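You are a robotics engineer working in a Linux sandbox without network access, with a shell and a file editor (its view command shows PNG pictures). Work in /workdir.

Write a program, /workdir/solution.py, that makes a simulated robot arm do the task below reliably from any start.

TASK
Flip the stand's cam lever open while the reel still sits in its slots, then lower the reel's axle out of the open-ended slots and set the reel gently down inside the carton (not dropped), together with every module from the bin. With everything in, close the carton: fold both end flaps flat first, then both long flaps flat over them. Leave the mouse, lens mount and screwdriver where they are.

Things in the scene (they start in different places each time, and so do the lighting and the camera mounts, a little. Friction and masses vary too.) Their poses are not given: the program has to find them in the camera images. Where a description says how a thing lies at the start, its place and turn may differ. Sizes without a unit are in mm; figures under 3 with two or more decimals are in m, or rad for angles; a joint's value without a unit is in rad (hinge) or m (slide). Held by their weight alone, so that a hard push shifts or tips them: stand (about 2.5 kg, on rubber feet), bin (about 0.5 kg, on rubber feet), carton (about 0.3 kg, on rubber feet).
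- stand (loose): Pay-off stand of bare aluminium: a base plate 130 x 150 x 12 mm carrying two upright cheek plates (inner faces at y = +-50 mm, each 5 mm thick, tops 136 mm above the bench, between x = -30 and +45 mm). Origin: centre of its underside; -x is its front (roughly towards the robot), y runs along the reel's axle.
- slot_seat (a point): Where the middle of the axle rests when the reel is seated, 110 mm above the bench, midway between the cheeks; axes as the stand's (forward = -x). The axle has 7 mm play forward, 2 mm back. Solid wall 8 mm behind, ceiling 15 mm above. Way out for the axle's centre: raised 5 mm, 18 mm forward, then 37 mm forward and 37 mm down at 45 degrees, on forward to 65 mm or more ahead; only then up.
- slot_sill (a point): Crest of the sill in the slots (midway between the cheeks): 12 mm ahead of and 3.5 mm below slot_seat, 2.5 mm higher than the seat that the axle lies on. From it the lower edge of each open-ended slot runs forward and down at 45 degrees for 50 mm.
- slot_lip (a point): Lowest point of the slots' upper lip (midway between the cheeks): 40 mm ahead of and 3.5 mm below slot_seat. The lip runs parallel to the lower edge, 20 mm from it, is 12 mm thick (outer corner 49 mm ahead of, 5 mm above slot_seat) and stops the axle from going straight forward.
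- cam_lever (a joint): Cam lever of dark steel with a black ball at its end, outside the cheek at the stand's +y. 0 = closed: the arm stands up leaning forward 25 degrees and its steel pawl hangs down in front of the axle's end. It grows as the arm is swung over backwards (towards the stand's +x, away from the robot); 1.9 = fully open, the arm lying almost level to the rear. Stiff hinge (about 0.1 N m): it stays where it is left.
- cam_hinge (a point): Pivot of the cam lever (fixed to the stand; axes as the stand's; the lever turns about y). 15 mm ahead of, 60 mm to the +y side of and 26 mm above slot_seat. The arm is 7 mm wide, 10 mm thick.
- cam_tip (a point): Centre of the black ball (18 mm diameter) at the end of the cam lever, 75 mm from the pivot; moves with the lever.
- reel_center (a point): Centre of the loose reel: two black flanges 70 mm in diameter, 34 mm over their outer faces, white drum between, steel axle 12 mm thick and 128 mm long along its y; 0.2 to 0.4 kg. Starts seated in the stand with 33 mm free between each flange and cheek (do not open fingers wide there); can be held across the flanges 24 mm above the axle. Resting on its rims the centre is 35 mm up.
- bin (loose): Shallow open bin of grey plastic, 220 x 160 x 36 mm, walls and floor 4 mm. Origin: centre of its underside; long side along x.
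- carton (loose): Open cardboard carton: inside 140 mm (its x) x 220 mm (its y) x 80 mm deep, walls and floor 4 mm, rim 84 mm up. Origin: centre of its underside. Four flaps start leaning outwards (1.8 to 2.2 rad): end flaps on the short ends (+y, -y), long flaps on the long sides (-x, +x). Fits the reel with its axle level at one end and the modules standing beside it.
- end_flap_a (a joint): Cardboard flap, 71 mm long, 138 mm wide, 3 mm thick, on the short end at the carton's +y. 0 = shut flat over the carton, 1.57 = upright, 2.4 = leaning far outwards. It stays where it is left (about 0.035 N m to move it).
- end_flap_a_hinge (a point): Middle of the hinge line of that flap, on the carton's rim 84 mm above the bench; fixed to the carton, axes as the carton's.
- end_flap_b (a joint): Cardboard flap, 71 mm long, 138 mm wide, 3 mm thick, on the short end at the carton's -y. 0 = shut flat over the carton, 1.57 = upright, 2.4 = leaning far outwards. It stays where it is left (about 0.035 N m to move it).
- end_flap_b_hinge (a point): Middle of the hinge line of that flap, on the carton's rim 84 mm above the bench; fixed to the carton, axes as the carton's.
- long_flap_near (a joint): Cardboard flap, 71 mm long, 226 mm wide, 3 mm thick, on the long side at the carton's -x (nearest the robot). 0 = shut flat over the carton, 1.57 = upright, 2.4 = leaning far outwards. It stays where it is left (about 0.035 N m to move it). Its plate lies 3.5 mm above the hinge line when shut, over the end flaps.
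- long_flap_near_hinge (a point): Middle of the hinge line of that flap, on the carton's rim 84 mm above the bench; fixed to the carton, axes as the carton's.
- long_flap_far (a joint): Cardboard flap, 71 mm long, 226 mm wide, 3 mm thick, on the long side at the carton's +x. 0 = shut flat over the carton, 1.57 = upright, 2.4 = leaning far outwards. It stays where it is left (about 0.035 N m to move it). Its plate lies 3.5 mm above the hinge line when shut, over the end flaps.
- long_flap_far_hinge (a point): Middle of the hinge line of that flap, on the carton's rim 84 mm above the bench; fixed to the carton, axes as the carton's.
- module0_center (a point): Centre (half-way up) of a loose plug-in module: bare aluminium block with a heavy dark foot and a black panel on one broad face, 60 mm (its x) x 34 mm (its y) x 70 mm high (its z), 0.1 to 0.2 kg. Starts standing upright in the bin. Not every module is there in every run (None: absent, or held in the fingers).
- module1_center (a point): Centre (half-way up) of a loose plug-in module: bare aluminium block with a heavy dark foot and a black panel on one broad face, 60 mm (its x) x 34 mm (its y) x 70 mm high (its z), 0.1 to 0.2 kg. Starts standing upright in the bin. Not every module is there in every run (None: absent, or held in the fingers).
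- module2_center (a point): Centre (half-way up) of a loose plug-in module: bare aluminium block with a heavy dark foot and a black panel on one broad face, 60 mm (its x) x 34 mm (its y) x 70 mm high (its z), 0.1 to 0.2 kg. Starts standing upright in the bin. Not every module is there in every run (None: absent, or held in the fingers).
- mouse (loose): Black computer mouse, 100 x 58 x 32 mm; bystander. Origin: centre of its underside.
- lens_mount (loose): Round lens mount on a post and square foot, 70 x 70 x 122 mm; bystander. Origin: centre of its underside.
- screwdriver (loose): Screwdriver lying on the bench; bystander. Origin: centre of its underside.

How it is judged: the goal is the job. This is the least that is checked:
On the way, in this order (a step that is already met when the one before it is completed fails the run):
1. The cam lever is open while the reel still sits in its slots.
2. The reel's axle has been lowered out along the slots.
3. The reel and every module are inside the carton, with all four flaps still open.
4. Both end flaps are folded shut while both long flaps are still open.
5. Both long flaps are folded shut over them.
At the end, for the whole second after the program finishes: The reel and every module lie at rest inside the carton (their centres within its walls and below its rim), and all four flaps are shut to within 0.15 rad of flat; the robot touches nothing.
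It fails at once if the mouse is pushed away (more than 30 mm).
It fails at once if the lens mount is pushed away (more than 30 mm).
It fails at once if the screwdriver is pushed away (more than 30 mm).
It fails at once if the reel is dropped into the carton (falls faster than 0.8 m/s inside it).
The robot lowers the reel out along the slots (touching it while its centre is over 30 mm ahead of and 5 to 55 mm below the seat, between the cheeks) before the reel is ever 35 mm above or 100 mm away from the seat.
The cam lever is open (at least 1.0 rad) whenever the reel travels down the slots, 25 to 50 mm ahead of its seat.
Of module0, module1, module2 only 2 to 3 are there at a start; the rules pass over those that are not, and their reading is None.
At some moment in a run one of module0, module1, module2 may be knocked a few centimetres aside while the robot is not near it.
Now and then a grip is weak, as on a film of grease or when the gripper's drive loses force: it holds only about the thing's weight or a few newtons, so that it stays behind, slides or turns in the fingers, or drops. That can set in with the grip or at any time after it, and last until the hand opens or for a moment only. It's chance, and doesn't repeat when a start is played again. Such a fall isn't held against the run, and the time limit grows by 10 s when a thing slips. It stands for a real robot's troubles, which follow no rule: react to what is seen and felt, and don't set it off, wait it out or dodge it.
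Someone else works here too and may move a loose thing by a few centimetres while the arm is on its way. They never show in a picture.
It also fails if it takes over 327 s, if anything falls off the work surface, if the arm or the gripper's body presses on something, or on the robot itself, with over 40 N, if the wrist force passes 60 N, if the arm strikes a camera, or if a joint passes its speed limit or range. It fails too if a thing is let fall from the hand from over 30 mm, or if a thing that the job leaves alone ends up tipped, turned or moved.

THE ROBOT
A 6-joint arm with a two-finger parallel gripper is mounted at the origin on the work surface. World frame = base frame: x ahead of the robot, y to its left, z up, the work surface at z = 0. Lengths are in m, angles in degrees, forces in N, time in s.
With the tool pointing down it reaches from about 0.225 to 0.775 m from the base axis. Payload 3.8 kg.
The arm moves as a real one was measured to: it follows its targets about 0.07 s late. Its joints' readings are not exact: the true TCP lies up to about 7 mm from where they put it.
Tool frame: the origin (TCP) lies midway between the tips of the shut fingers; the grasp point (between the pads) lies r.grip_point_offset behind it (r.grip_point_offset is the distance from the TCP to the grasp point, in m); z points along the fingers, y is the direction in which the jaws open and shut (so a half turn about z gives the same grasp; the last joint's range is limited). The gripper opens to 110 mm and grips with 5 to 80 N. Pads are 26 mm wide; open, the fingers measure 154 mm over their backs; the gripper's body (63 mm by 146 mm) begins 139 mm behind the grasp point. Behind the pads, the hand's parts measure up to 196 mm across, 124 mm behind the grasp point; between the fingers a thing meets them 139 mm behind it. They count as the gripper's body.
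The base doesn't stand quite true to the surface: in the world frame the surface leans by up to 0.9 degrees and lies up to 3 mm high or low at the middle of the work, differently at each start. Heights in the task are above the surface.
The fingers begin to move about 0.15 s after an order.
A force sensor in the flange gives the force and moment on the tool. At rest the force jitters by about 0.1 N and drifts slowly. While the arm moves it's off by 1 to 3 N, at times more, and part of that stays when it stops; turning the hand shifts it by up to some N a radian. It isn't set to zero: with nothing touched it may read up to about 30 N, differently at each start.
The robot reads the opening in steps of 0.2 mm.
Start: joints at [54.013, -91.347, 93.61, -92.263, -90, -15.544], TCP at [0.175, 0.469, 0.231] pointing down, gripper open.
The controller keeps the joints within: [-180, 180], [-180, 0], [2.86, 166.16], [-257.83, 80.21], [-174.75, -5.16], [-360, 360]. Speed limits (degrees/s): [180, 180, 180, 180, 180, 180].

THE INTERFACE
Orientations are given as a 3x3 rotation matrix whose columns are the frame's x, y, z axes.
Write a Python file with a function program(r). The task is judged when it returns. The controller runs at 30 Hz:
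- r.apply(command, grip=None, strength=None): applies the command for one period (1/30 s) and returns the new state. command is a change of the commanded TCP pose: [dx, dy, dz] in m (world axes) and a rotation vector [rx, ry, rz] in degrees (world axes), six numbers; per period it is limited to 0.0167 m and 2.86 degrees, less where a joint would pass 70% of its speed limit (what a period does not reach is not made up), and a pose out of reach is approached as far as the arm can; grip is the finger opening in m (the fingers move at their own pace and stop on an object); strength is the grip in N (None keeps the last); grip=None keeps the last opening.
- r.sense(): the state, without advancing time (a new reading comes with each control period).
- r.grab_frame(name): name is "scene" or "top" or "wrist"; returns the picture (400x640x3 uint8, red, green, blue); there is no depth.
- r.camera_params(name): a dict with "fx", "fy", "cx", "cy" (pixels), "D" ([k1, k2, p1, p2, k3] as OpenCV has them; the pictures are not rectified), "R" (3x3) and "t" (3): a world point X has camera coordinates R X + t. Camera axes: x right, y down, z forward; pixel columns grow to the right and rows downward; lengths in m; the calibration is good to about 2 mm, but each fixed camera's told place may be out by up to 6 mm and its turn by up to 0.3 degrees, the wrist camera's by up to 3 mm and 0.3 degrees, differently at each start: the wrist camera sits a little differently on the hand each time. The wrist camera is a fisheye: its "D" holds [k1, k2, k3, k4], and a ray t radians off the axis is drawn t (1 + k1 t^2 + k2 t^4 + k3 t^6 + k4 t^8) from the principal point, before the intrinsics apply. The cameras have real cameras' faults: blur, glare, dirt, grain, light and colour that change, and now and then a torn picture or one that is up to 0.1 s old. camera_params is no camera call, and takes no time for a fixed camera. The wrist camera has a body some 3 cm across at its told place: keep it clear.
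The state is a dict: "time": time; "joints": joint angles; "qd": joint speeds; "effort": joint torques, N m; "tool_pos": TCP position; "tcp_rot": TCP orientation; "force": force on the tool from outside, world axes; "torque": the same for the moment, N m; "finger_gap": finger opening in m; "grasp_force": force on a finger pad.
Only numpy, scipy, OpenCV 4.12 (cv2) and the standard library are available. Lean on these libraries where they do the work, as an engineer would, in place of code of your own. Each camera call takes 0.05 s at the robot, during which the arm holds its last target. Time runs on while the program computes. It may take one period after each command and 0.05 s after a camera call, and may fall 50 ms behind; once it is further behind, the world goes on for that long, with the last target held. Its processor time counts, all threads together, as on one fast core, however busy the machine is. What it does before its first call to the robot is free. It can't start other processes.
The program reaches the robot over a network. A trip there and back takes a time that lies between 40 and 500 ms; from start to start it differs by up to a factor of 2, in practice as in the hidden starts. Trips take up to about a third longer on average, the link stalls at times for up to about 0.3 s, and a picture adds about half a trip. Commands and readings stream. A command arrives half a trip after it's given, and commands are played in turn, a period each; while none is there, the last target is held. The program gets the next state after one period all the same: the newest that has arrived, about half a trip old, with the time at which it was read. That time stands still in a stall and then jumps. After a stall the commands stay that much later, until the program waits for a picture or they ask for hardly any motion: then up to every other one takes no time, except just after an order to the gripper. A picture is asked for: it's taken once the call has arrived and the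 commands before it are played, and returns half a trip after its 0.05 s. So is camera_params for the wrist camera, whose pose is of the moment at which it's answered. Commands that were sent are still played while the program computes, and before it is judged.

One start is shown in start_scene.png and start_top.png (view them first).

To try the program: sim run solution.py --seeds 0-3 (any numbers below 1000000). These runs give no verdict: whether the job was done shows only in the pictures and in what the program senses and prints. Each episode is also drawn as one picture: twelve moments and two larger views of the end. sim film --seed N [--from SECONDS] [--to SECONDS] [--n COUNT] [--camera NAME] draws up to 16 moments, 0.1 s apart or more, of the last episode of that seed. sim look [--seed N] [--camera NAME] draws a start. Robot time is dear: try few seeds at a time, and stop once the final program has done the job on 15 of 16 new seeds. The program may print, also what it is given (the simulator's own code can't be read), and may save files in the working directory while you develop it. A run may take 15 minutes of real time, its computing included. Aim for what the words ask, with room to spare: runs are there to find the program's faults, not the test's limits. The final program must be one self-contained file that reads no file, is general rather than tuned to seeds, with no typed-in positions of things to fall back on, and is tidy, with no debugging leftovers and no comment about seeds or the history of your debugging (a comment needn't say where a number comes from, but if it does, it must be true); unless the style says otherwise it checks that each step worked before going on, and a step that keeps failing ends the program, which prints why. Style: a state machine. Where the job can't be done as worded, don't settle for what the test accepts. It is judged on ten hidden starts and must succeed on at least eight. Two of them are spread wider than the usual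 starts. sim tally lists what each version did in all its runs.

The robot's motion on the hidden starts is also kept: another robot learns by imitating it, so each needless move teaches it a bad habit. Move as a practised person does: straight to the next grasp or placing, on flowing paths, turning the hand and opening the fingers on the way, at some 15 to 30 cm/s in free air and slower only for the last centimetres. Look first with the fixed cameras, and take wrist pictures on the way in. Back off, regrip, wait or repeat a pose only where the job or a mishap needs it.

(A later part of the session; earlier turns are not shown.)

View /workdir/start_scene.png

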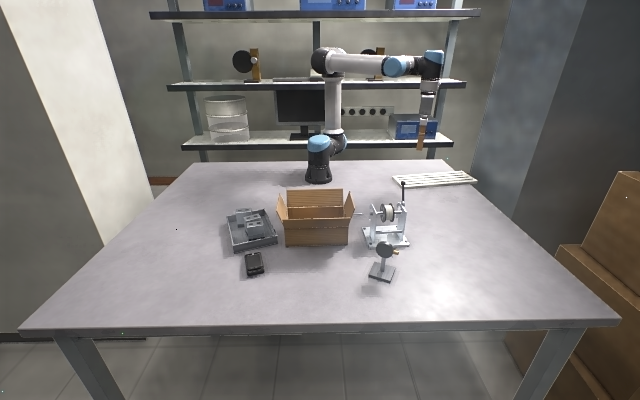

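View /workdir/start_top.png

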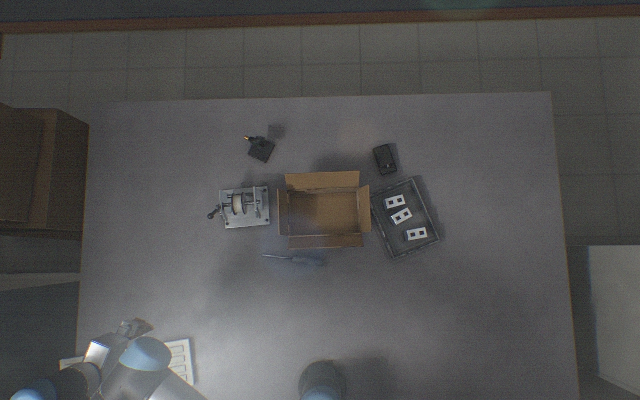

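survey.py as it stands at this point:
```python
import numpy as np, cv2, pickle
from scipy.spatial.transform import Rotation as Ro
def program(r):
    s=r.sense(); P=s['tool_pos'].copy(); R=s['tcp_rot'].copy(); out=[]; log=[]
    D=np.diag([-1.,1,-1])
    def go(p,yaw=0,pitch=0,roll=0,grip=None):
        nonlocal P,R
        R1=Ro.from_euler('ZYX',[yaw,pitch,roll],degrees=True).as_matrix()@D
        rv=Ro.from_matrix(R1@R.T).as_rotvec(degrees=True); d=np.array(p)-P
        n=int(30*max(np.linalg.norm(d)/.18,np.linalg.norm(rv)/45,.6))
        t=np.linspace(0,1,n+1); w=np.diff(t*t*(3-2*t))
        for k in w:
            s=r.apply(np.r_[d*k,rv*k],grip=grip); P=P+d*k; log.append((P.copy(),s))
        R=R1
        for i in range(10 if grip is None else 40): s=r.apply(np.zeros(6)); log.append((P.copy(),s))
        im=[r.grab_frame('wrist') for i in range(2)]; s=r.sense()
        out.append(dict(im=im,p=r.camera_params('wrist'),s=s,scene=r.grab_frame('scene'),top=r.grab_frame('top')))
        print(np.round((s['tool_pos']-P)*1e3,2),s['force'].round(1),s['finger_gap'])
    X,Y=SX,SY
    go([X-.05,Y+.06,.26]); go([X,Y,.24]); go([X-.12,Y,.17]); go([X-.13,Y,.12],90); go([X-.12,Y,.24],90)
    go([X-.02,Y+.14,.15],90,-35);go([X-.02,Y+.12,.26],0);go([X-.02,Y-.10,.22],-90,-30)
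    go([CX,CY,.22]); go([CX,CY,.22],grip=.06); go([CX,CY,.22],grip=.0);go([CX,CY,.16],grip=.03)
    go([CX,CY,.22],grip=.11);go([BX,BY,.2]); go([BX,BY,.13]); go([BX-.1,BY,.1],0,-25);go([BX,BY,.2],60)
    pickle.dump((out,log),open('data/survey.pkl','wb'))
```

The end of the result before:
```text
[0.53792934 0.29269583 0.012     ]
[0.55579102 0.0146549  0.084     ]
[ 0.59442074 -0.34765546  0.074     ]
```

```bash
cd /workdir; python3 - <<'E'
t=open('survey.py').read()
i=t.index('    X,Y=SX'); j=t.index('    pickle.dump')
t=t[:i]+'''    X,Y=.538,.293;CX,CY=.556,.015;BX,BY=.57,-.35
    go([X-.08,Y+.06,.26]); go([X,Y,.24]); go([X-.13,Y,.24]);go([X-.13,Y,.12]); go([X-.13,Y,.24],0,-35);go([X-.06,Y,.24],0,30)
    go([X,Y+.1,.24],90,50);go([X,Y+.15,.1],90,55);go([X,Y+.1,.25],90,50);go([X-.02,Y,.25],0);go([X-.02,Y-.07,.24],-90,45)
    go([CX,CY,.22]); go([CX,CY,.22],grip=.06); go([CX,CY,.22],grip=.0);go([CX,CY,.16],grip=.03)
    go([CX,CY,.22],grip=.11);go([BX,BY,.2]); go([BX,BY,.13]); go([BX-.1,BY,.12],0,-35);go([BX,BY,.16],0,35);go([BX,BY,.2],60)
'''+t[j:]
open('survey.py','w').write(t)
E
sim run survey.py --seeds 10; python3 -c "
import pickle,cv2,numpy as np
o,l=pickle.load(open('data/survey.pkl','rb'))
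ims=[x['im'][0][...,::-1] for x in o]; ims+=[ims[0]*0]*(24-len(ims))
for k in range(2): cv2.imwrite(f'm{k}.png',np.vstack([np.hstack(ims[i:i+3]) for i in range(12*k,12*k+12,3)]))
"
```

View /workdir/m0.png

View /workdir/m1.png

```text
seed 10: ran (56.23 s)
  peaks (forces smoothed over 0.04 s; joint_speed as a share of its limit): {'wrist_N': 2.47, 'joint_speed': 0.67}; upsets: ['module0 knocked at 15.7 s']
  printed:
    [0.04 0.01 0.07] [ 7.1 30.5 16.5] 0.11052000000000001
    [0.03 0.02 0.06] [ 7.6 30.2 16.6] 0.11052000000000001
    [ 0.01 -0.01  0.03] [ 7.7 30.2 16.5] 0.11052000000000001
    [ 0.01 -0.    0.02] [ 7.3 30.2 16.7] 0.11052000000000001
    [ 0.02 -0.01  0.05] [ 8.7 30.5 15.8] 0.11052000000000001
    [ 0.03 -0.03  0.  ] [ 6.8 30.2 17. ] 0.11052000000000001
    [-21.37 -18.48 -14.69] [ 5.1 25.3 16.9] 0.11052000000000001
    [-21.38 -18.48 -14.71] [ 5.2 25.2 17.1] 0.11052000000000001
    [-21.38 -18.47 -14.69] [ 5.1 25.6 16.8] 0.11052000000000001
    [-21.36 -18.47 -14.69] [ 7.8 30.6 16.4] 0.11052000000000001
    [-21.38 -18.46 -14.69] [11.2 29.3 17.1] 0.11052000000000001
    [-21.35 -18.46 -14.68] [ 7.6 30.3 16.2] 0.11052000000000001
    [-21.36 -18.48 -14.7 ] [ 7.6 30.4 16.2] 0.05994000000000001
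    [-21.36 -18.48 -14.67] [ 7.3 30.5 16.5] 0.00054
    [-21.37 -18.46 -14.68] [ 7.7 30.3 16.6] 0.030060000000000003
    [-21.37 -18.46 -14.68] [ 7.9 30.1 15.9] 0.10998000000000001
    [-21.36 -18.46 -14.69] [ 7.7 30.4 16.3] 0.10998000000000001
    [-21.38 -18.48 -14.71] [ 7.8 30.  16.9] 0.10998000000000001
    [-21.38 -18.48 -14.69] [ 8.9 30.3 16.4] 0.10998000000000001
    [-21.38 -18.46 -14.71] [ 6.3 29.8 16.8] 0.10998000000000001
    [-21.38 -18.5  -14.7 ] [ 5.6 28.4 15.5] 0.10998000000000001
seed 10 drawn, picture: /workdir/pics/film_43_10.png
1 run
```

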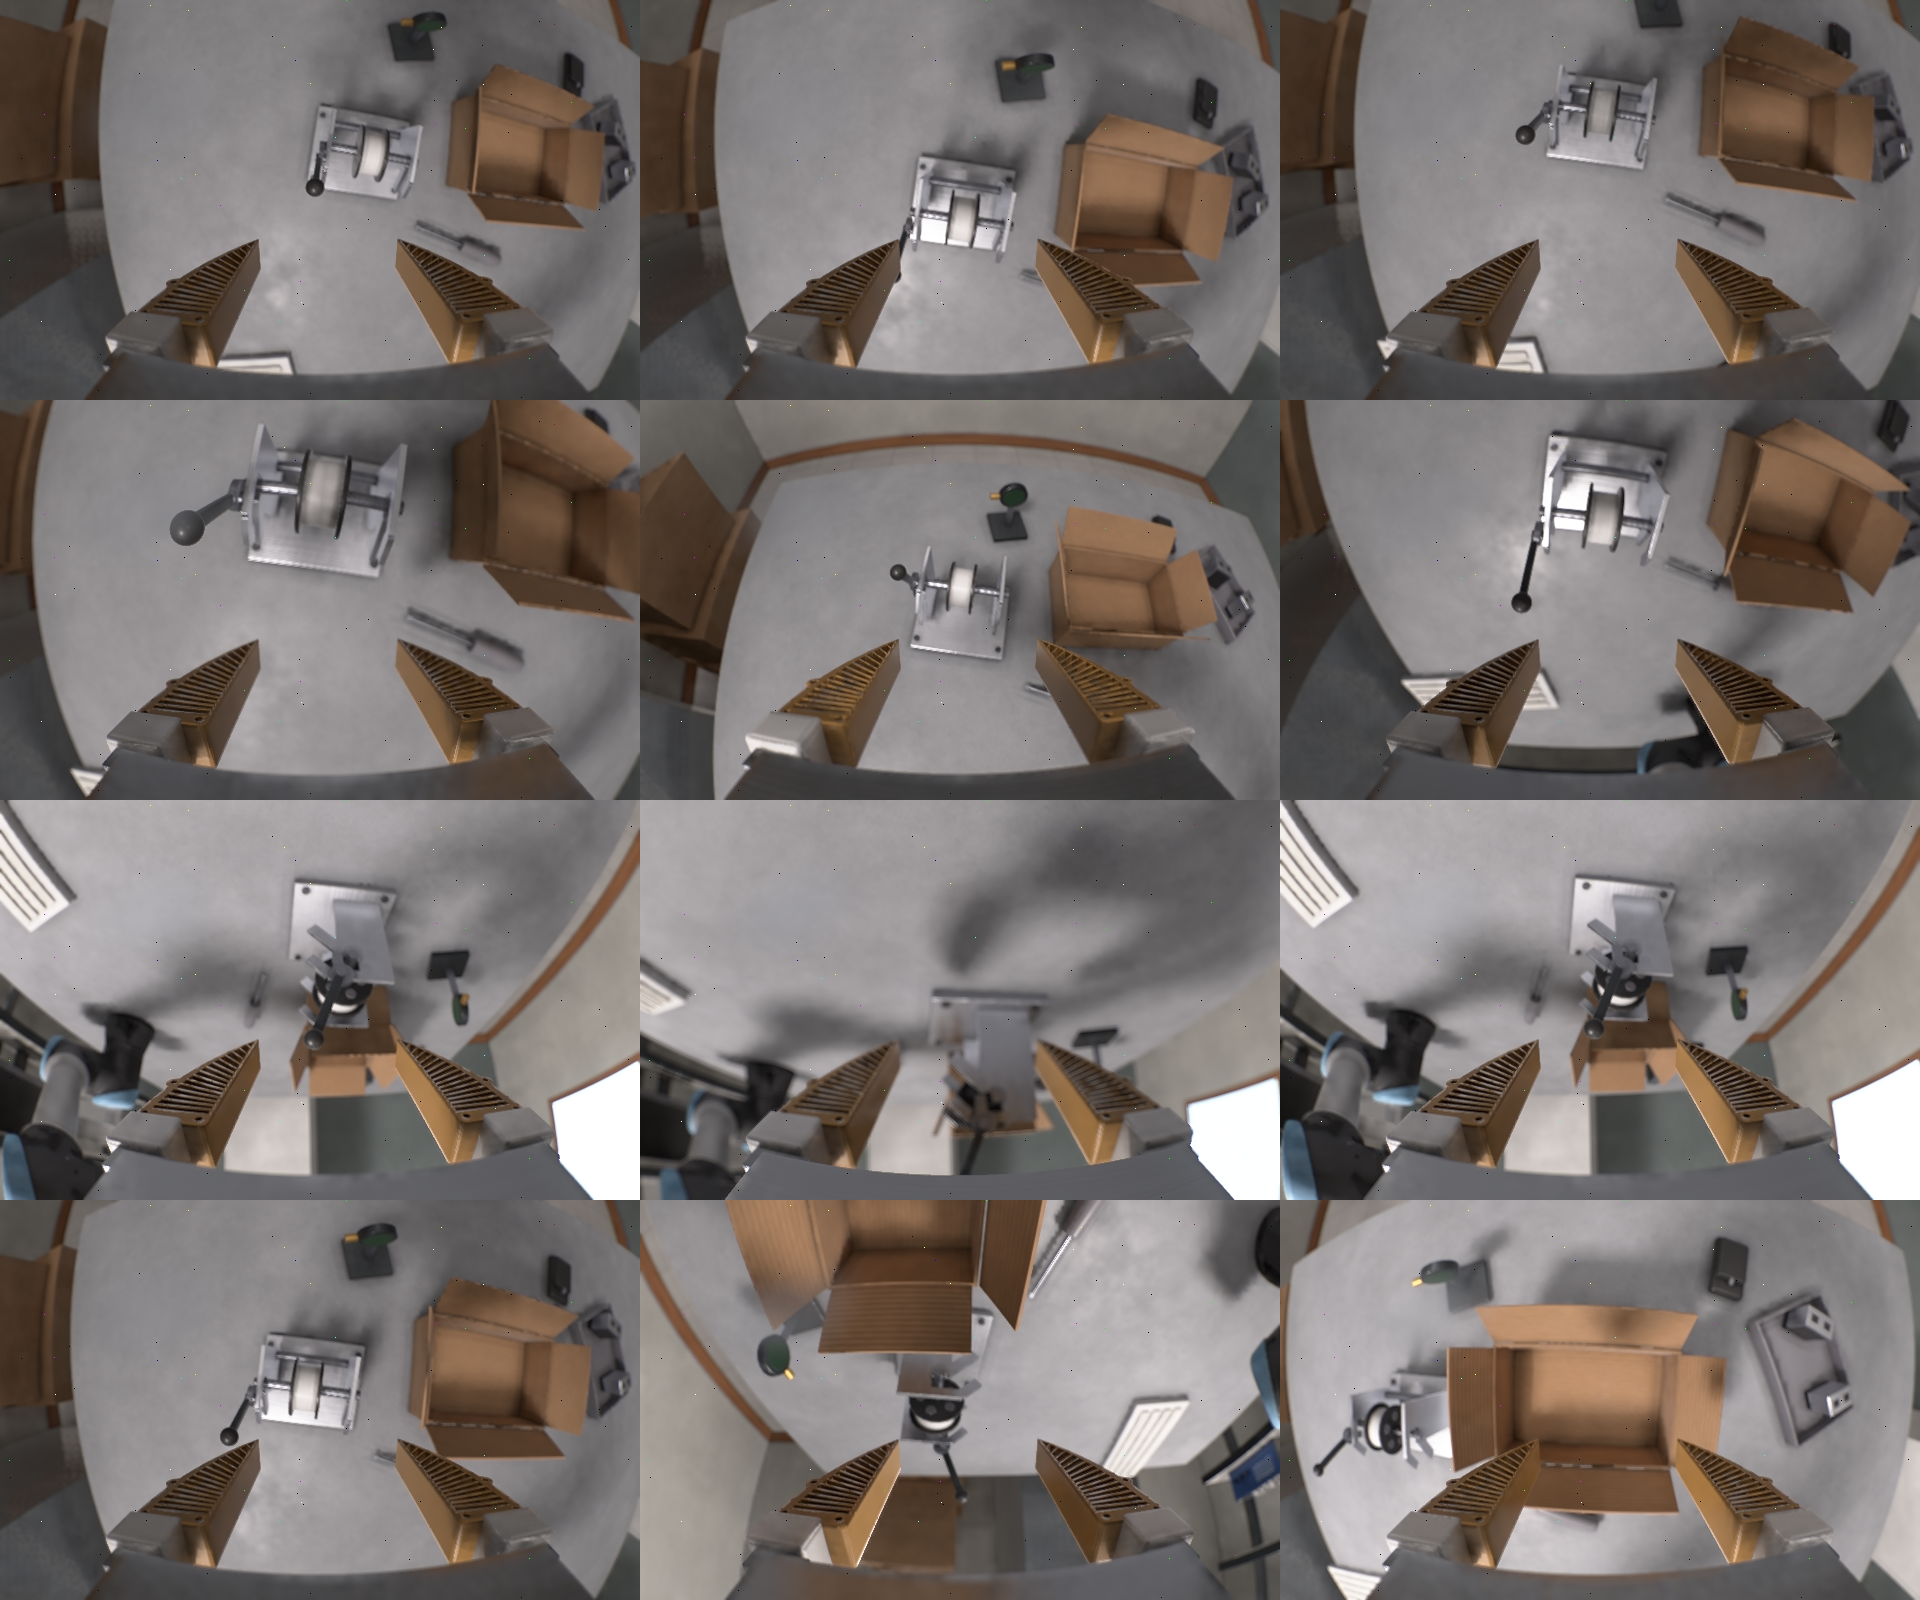

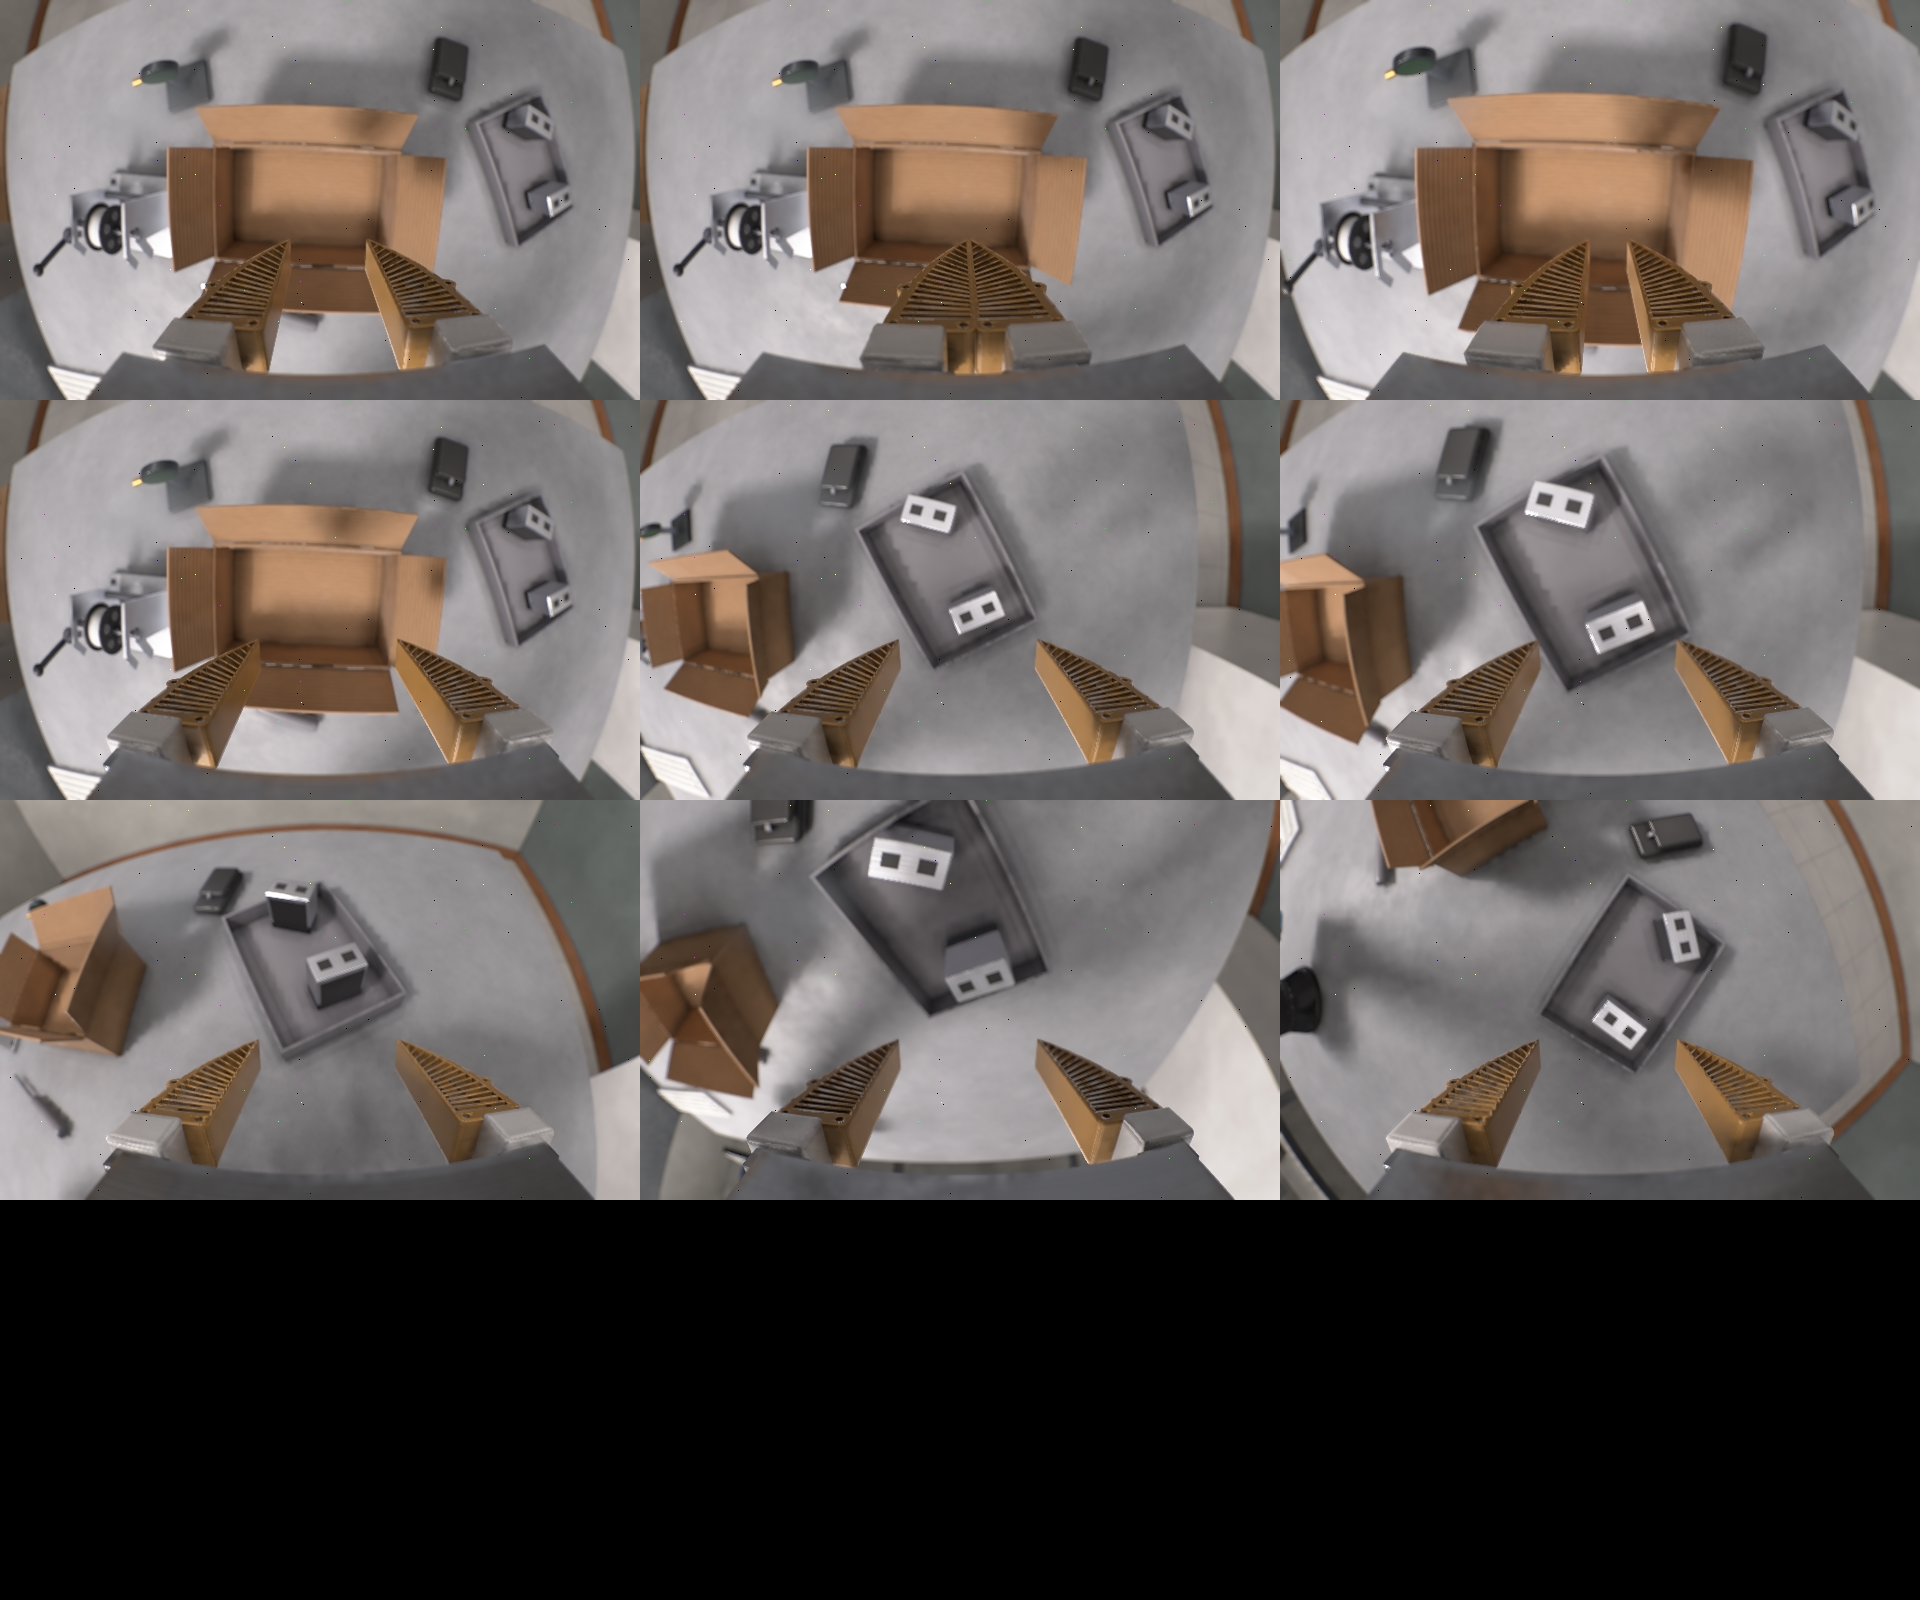

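```bash
cd /workdir; python3 -c "
import pickle,cv2,numpy as np
o,l=pickle.load(open('data/survey.pkl','rb'))
def c(i,u,v,h=80): return cv2.resize(np.uint8(np.mean(o[i]['im'],0))[max(v-h,0):max(v-h,0)+2*h,u-h:u+h,::-1],(640,640),interpolation=cv2.INTER_CUBIC)
ims=[c(0,365,150),c(3,300,100,128),c(4,320,200),c(5,325,100),c(6,340,160),c(10,300,190)]
cv2.imwrite('m0.png',np.vstack([np.hstack(ims[:3]),np.hstack(ims[3:])]))
"
```

View /workdir/m0.png

View /workdir/pics/film_43_10.png

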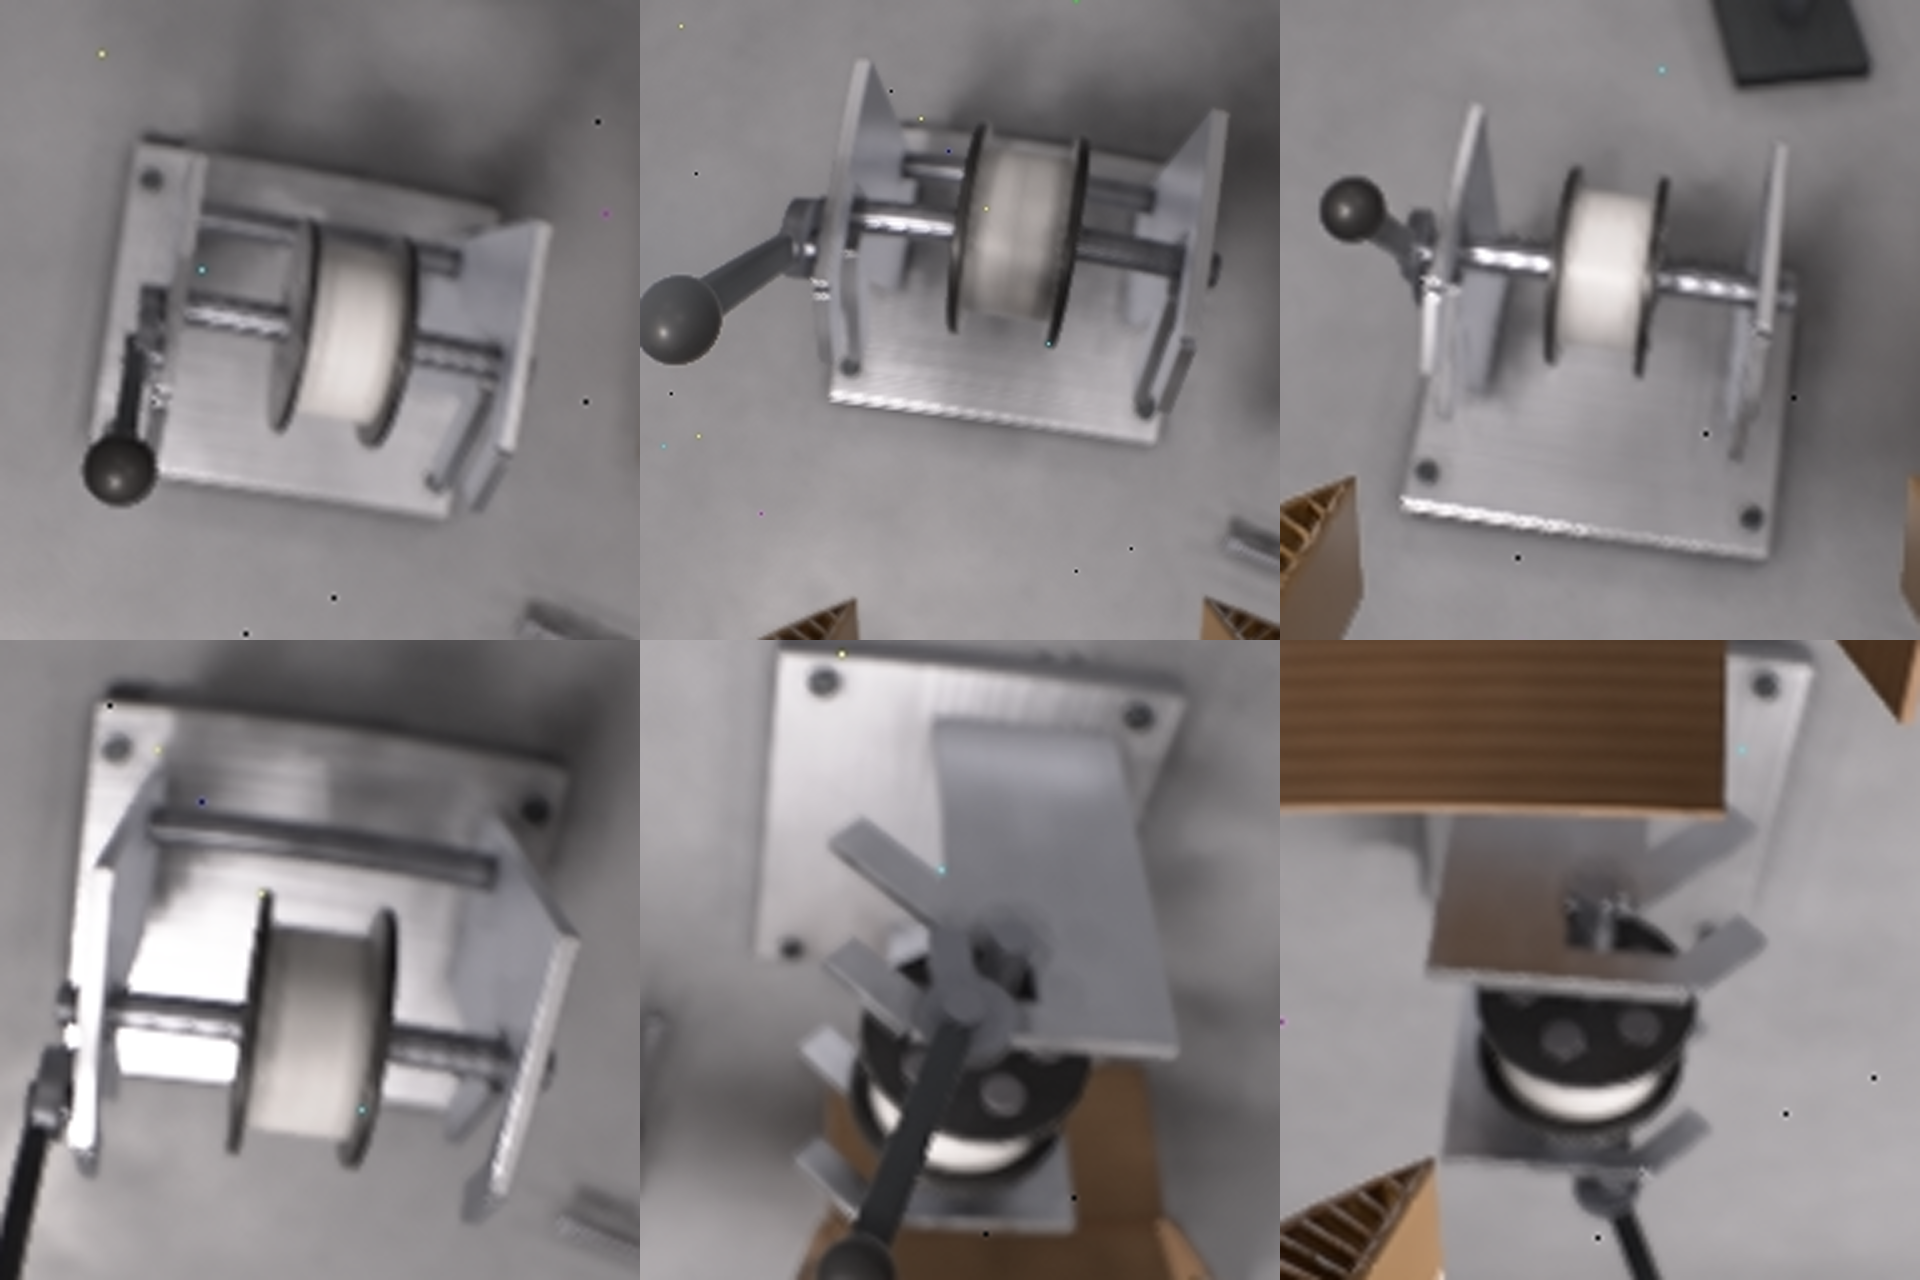

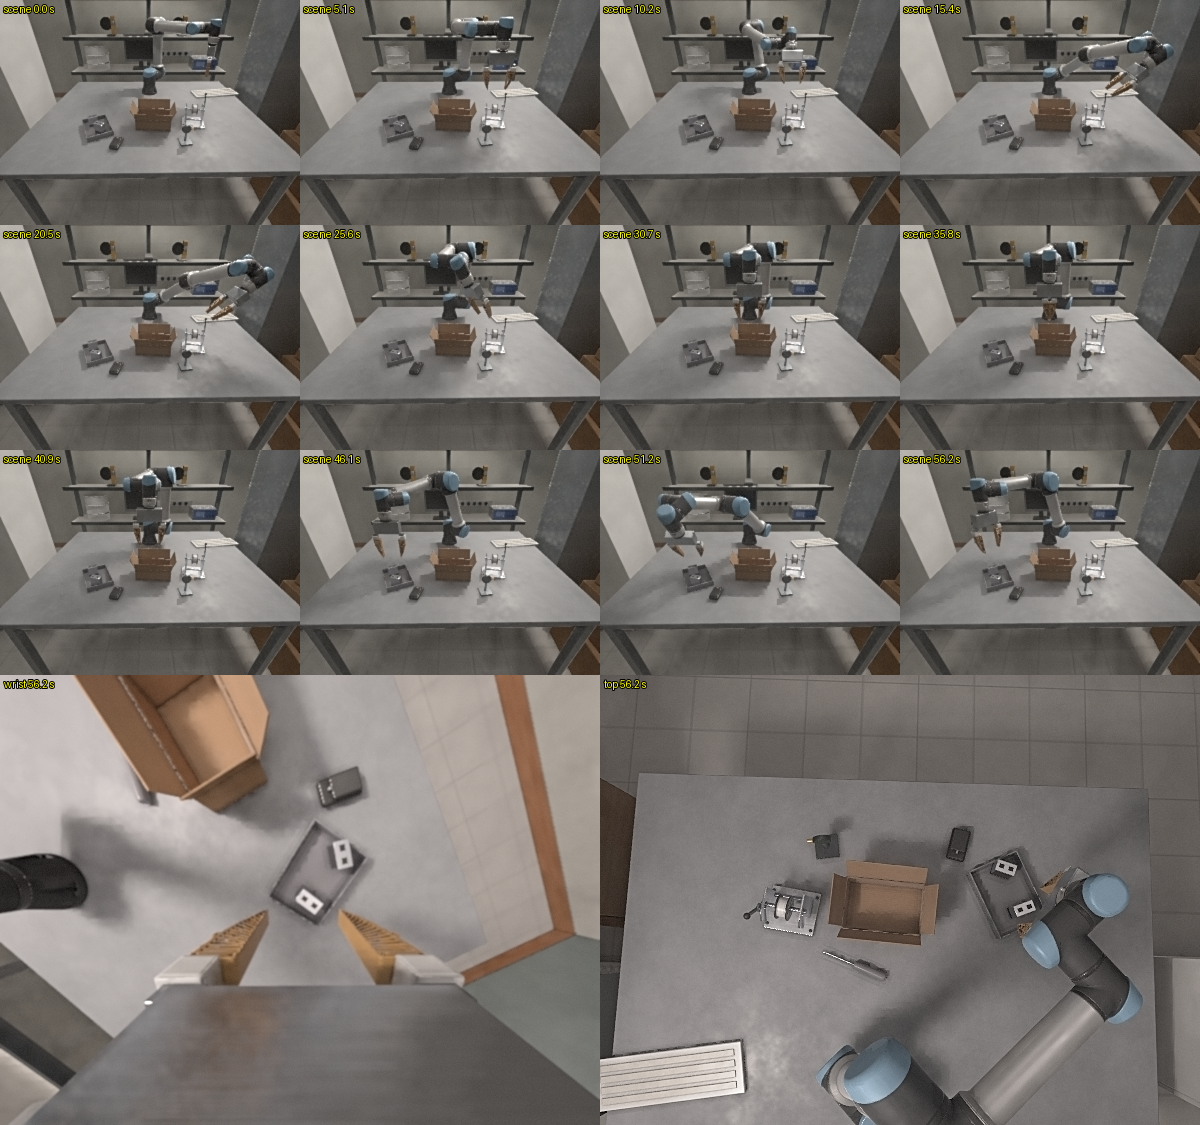

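```bash
cd /workdir; cat > tri.py <<'E'
import pickle,cv2,numpy as np
o,l=pickle.load(open('data/survey.pkl','rb'))
def ray(i,u,v):
    p=o[i]['p'];K=np.array([[p['fx'],0,p['cx']],[0,p['fy'],p['cy']],[0,0,1]])
    x=cv2.fisheye.undistortPoints(np.array([[[u,v]]],float),K,np.array(p['D']))[0,0]
    d=p['R'].T@np.r_[x,1];return -p['R'].T@p['t'],d/np.linalg.norm(d)
cr={0:(285,70,4,0,0),3:(172,0,2.5,640,0),4:(240,120,4,1280,0),5:(245,20,4,0,640),6:(260,80,4,640,640)}
def tri(obs):
    A=0;b=0;rs=[]
    for i,(u,v) in obs.items():
        u0,v0,s,a,c=cr[i];C,d=ray(i,u0+(u-a+.5)/s-.5,v0+(v-c+.5)/s-.5);M=np.eye(3)-np.outer(d,d);A=A+M;b=b+M@C;rs.append((M,C))
    X=np.linalg.solve(A,b);return X,[round(np.linalg.norm(M@(X-C))*1e3,1) for M,C in rs]
pts=dict(rp={0:(152,180),5:(117,747),6:(1138,717)},fp={3:(850,367),4:(1428,470),6:(823,682)},fm={0:(434,481),3:(1145,407),4:(1751,518),6:(792,948)},
ball={0:(119,468),3:(678,320),4:(1352,210),6:(857,1270)},cp={3:(862,62),4:(1476,105),5:(104,872),6:(1175,1050)},cm={0:(540,226),3:(1220,112),4:(1781,145),5:(568,935),6:(1073,1225)},
barp={3:(905,167),5:(155,825)},barm={0:(460,262),3:(1152,197),5:(495,873)},corner={3:(832,395),4:(1405,495),6:(780,657)},axp={0:(188,310),3:(858,213),4:(1462,253),5:(112,1010)})
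X={k:tri(v) for k,v in pts.items()}
if __name__=='__main__':
  ey=X['cp'][0]-X['cm'][0]+X['fp'][0]-X['fm'][0];ey[2]=0;ey/=np.linalg.norm(ey);R=np.c_[np.cross(ey,[0,0,1]),ey,[0,0,1]]
  O=(X['rp'][0]+X['fm'][0])/2;O[2]=0;print(O,np.degrees(np.arctan2(R[1,0],R[0,0])))
  for k,(x,e) in X.items(): print(k,(R.T@(x-O)*1e3).round(1),e)
E
python3 tri.py; python3 -c "
import pickle,cv2,numpy as np
o,l=pickle.load(open('data/survey.pkl','rb'))
def c(i,u,v,h=80): return cv2.resize(np.uint8(np.mean(o[i]['im'],0))[max(v-h,0):max(v-h,0)+2*h,u-h:u+h,::-1],(640,640),interpolation=cv2.INTER_CUBIC)
ims=[c(13,330,300),c(17,200,300),c(17,460,300),c(17,305,165),c(18,315,135),c(19,295,125)]
cv2.imwrite('m0.png',np.vstack([np.hstack(ims[:3]),np.hstack(ims[3:])]))
"
```

View /workdir/m0.png

```text
[0.52978035 0.30258699 0.        ] -8.301468528287863
rp [50.  64.1 22. ] [np.float64(1.1), np.float64(2.8), np.float64(2.7)]
fp [-50.   62.9  23. ] [np.float64(0.6), np.float64(1.2), np.float64(0.9)]
fm [-50.  -64.1  22.6] [np.float64(2.3), np.float64(1.1), np.float64(2.2), np.float64(1.5)]
ball [-38.5  59.5 208.2] [np.float64(1.9), np.float64(1.0), np.float64(2.0), np.float64(1.9)]
cp [ 44.8  49.8 138. ] [np.float64(1.2), np.float64(1.7), np.float64(2.3), np.float64(2.3)]
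cm [ 44.8 -52.7 137.2] [np.float64(1.7), np.float64(1.0), np.float64(2.1), np.float64(2.5), np.float64(3.1)]
barp [34.7 48.3 47.3] [np.float64(0.2), np.float64(0.2)]
barm [ 35.8 -50.   51.9] [np.float64(0.2), np.float64(0.4), np.float64(0.3)]
corner [-62.6  70.1  22.1] [np.float64(0.1), np.float64(0.1), np.float64(0.0)]
axp [  1.2  48.7 110.7] [np.float64(1.3), np.float64(0.7), np.float64(0.8), np.float64(0.7)]
```

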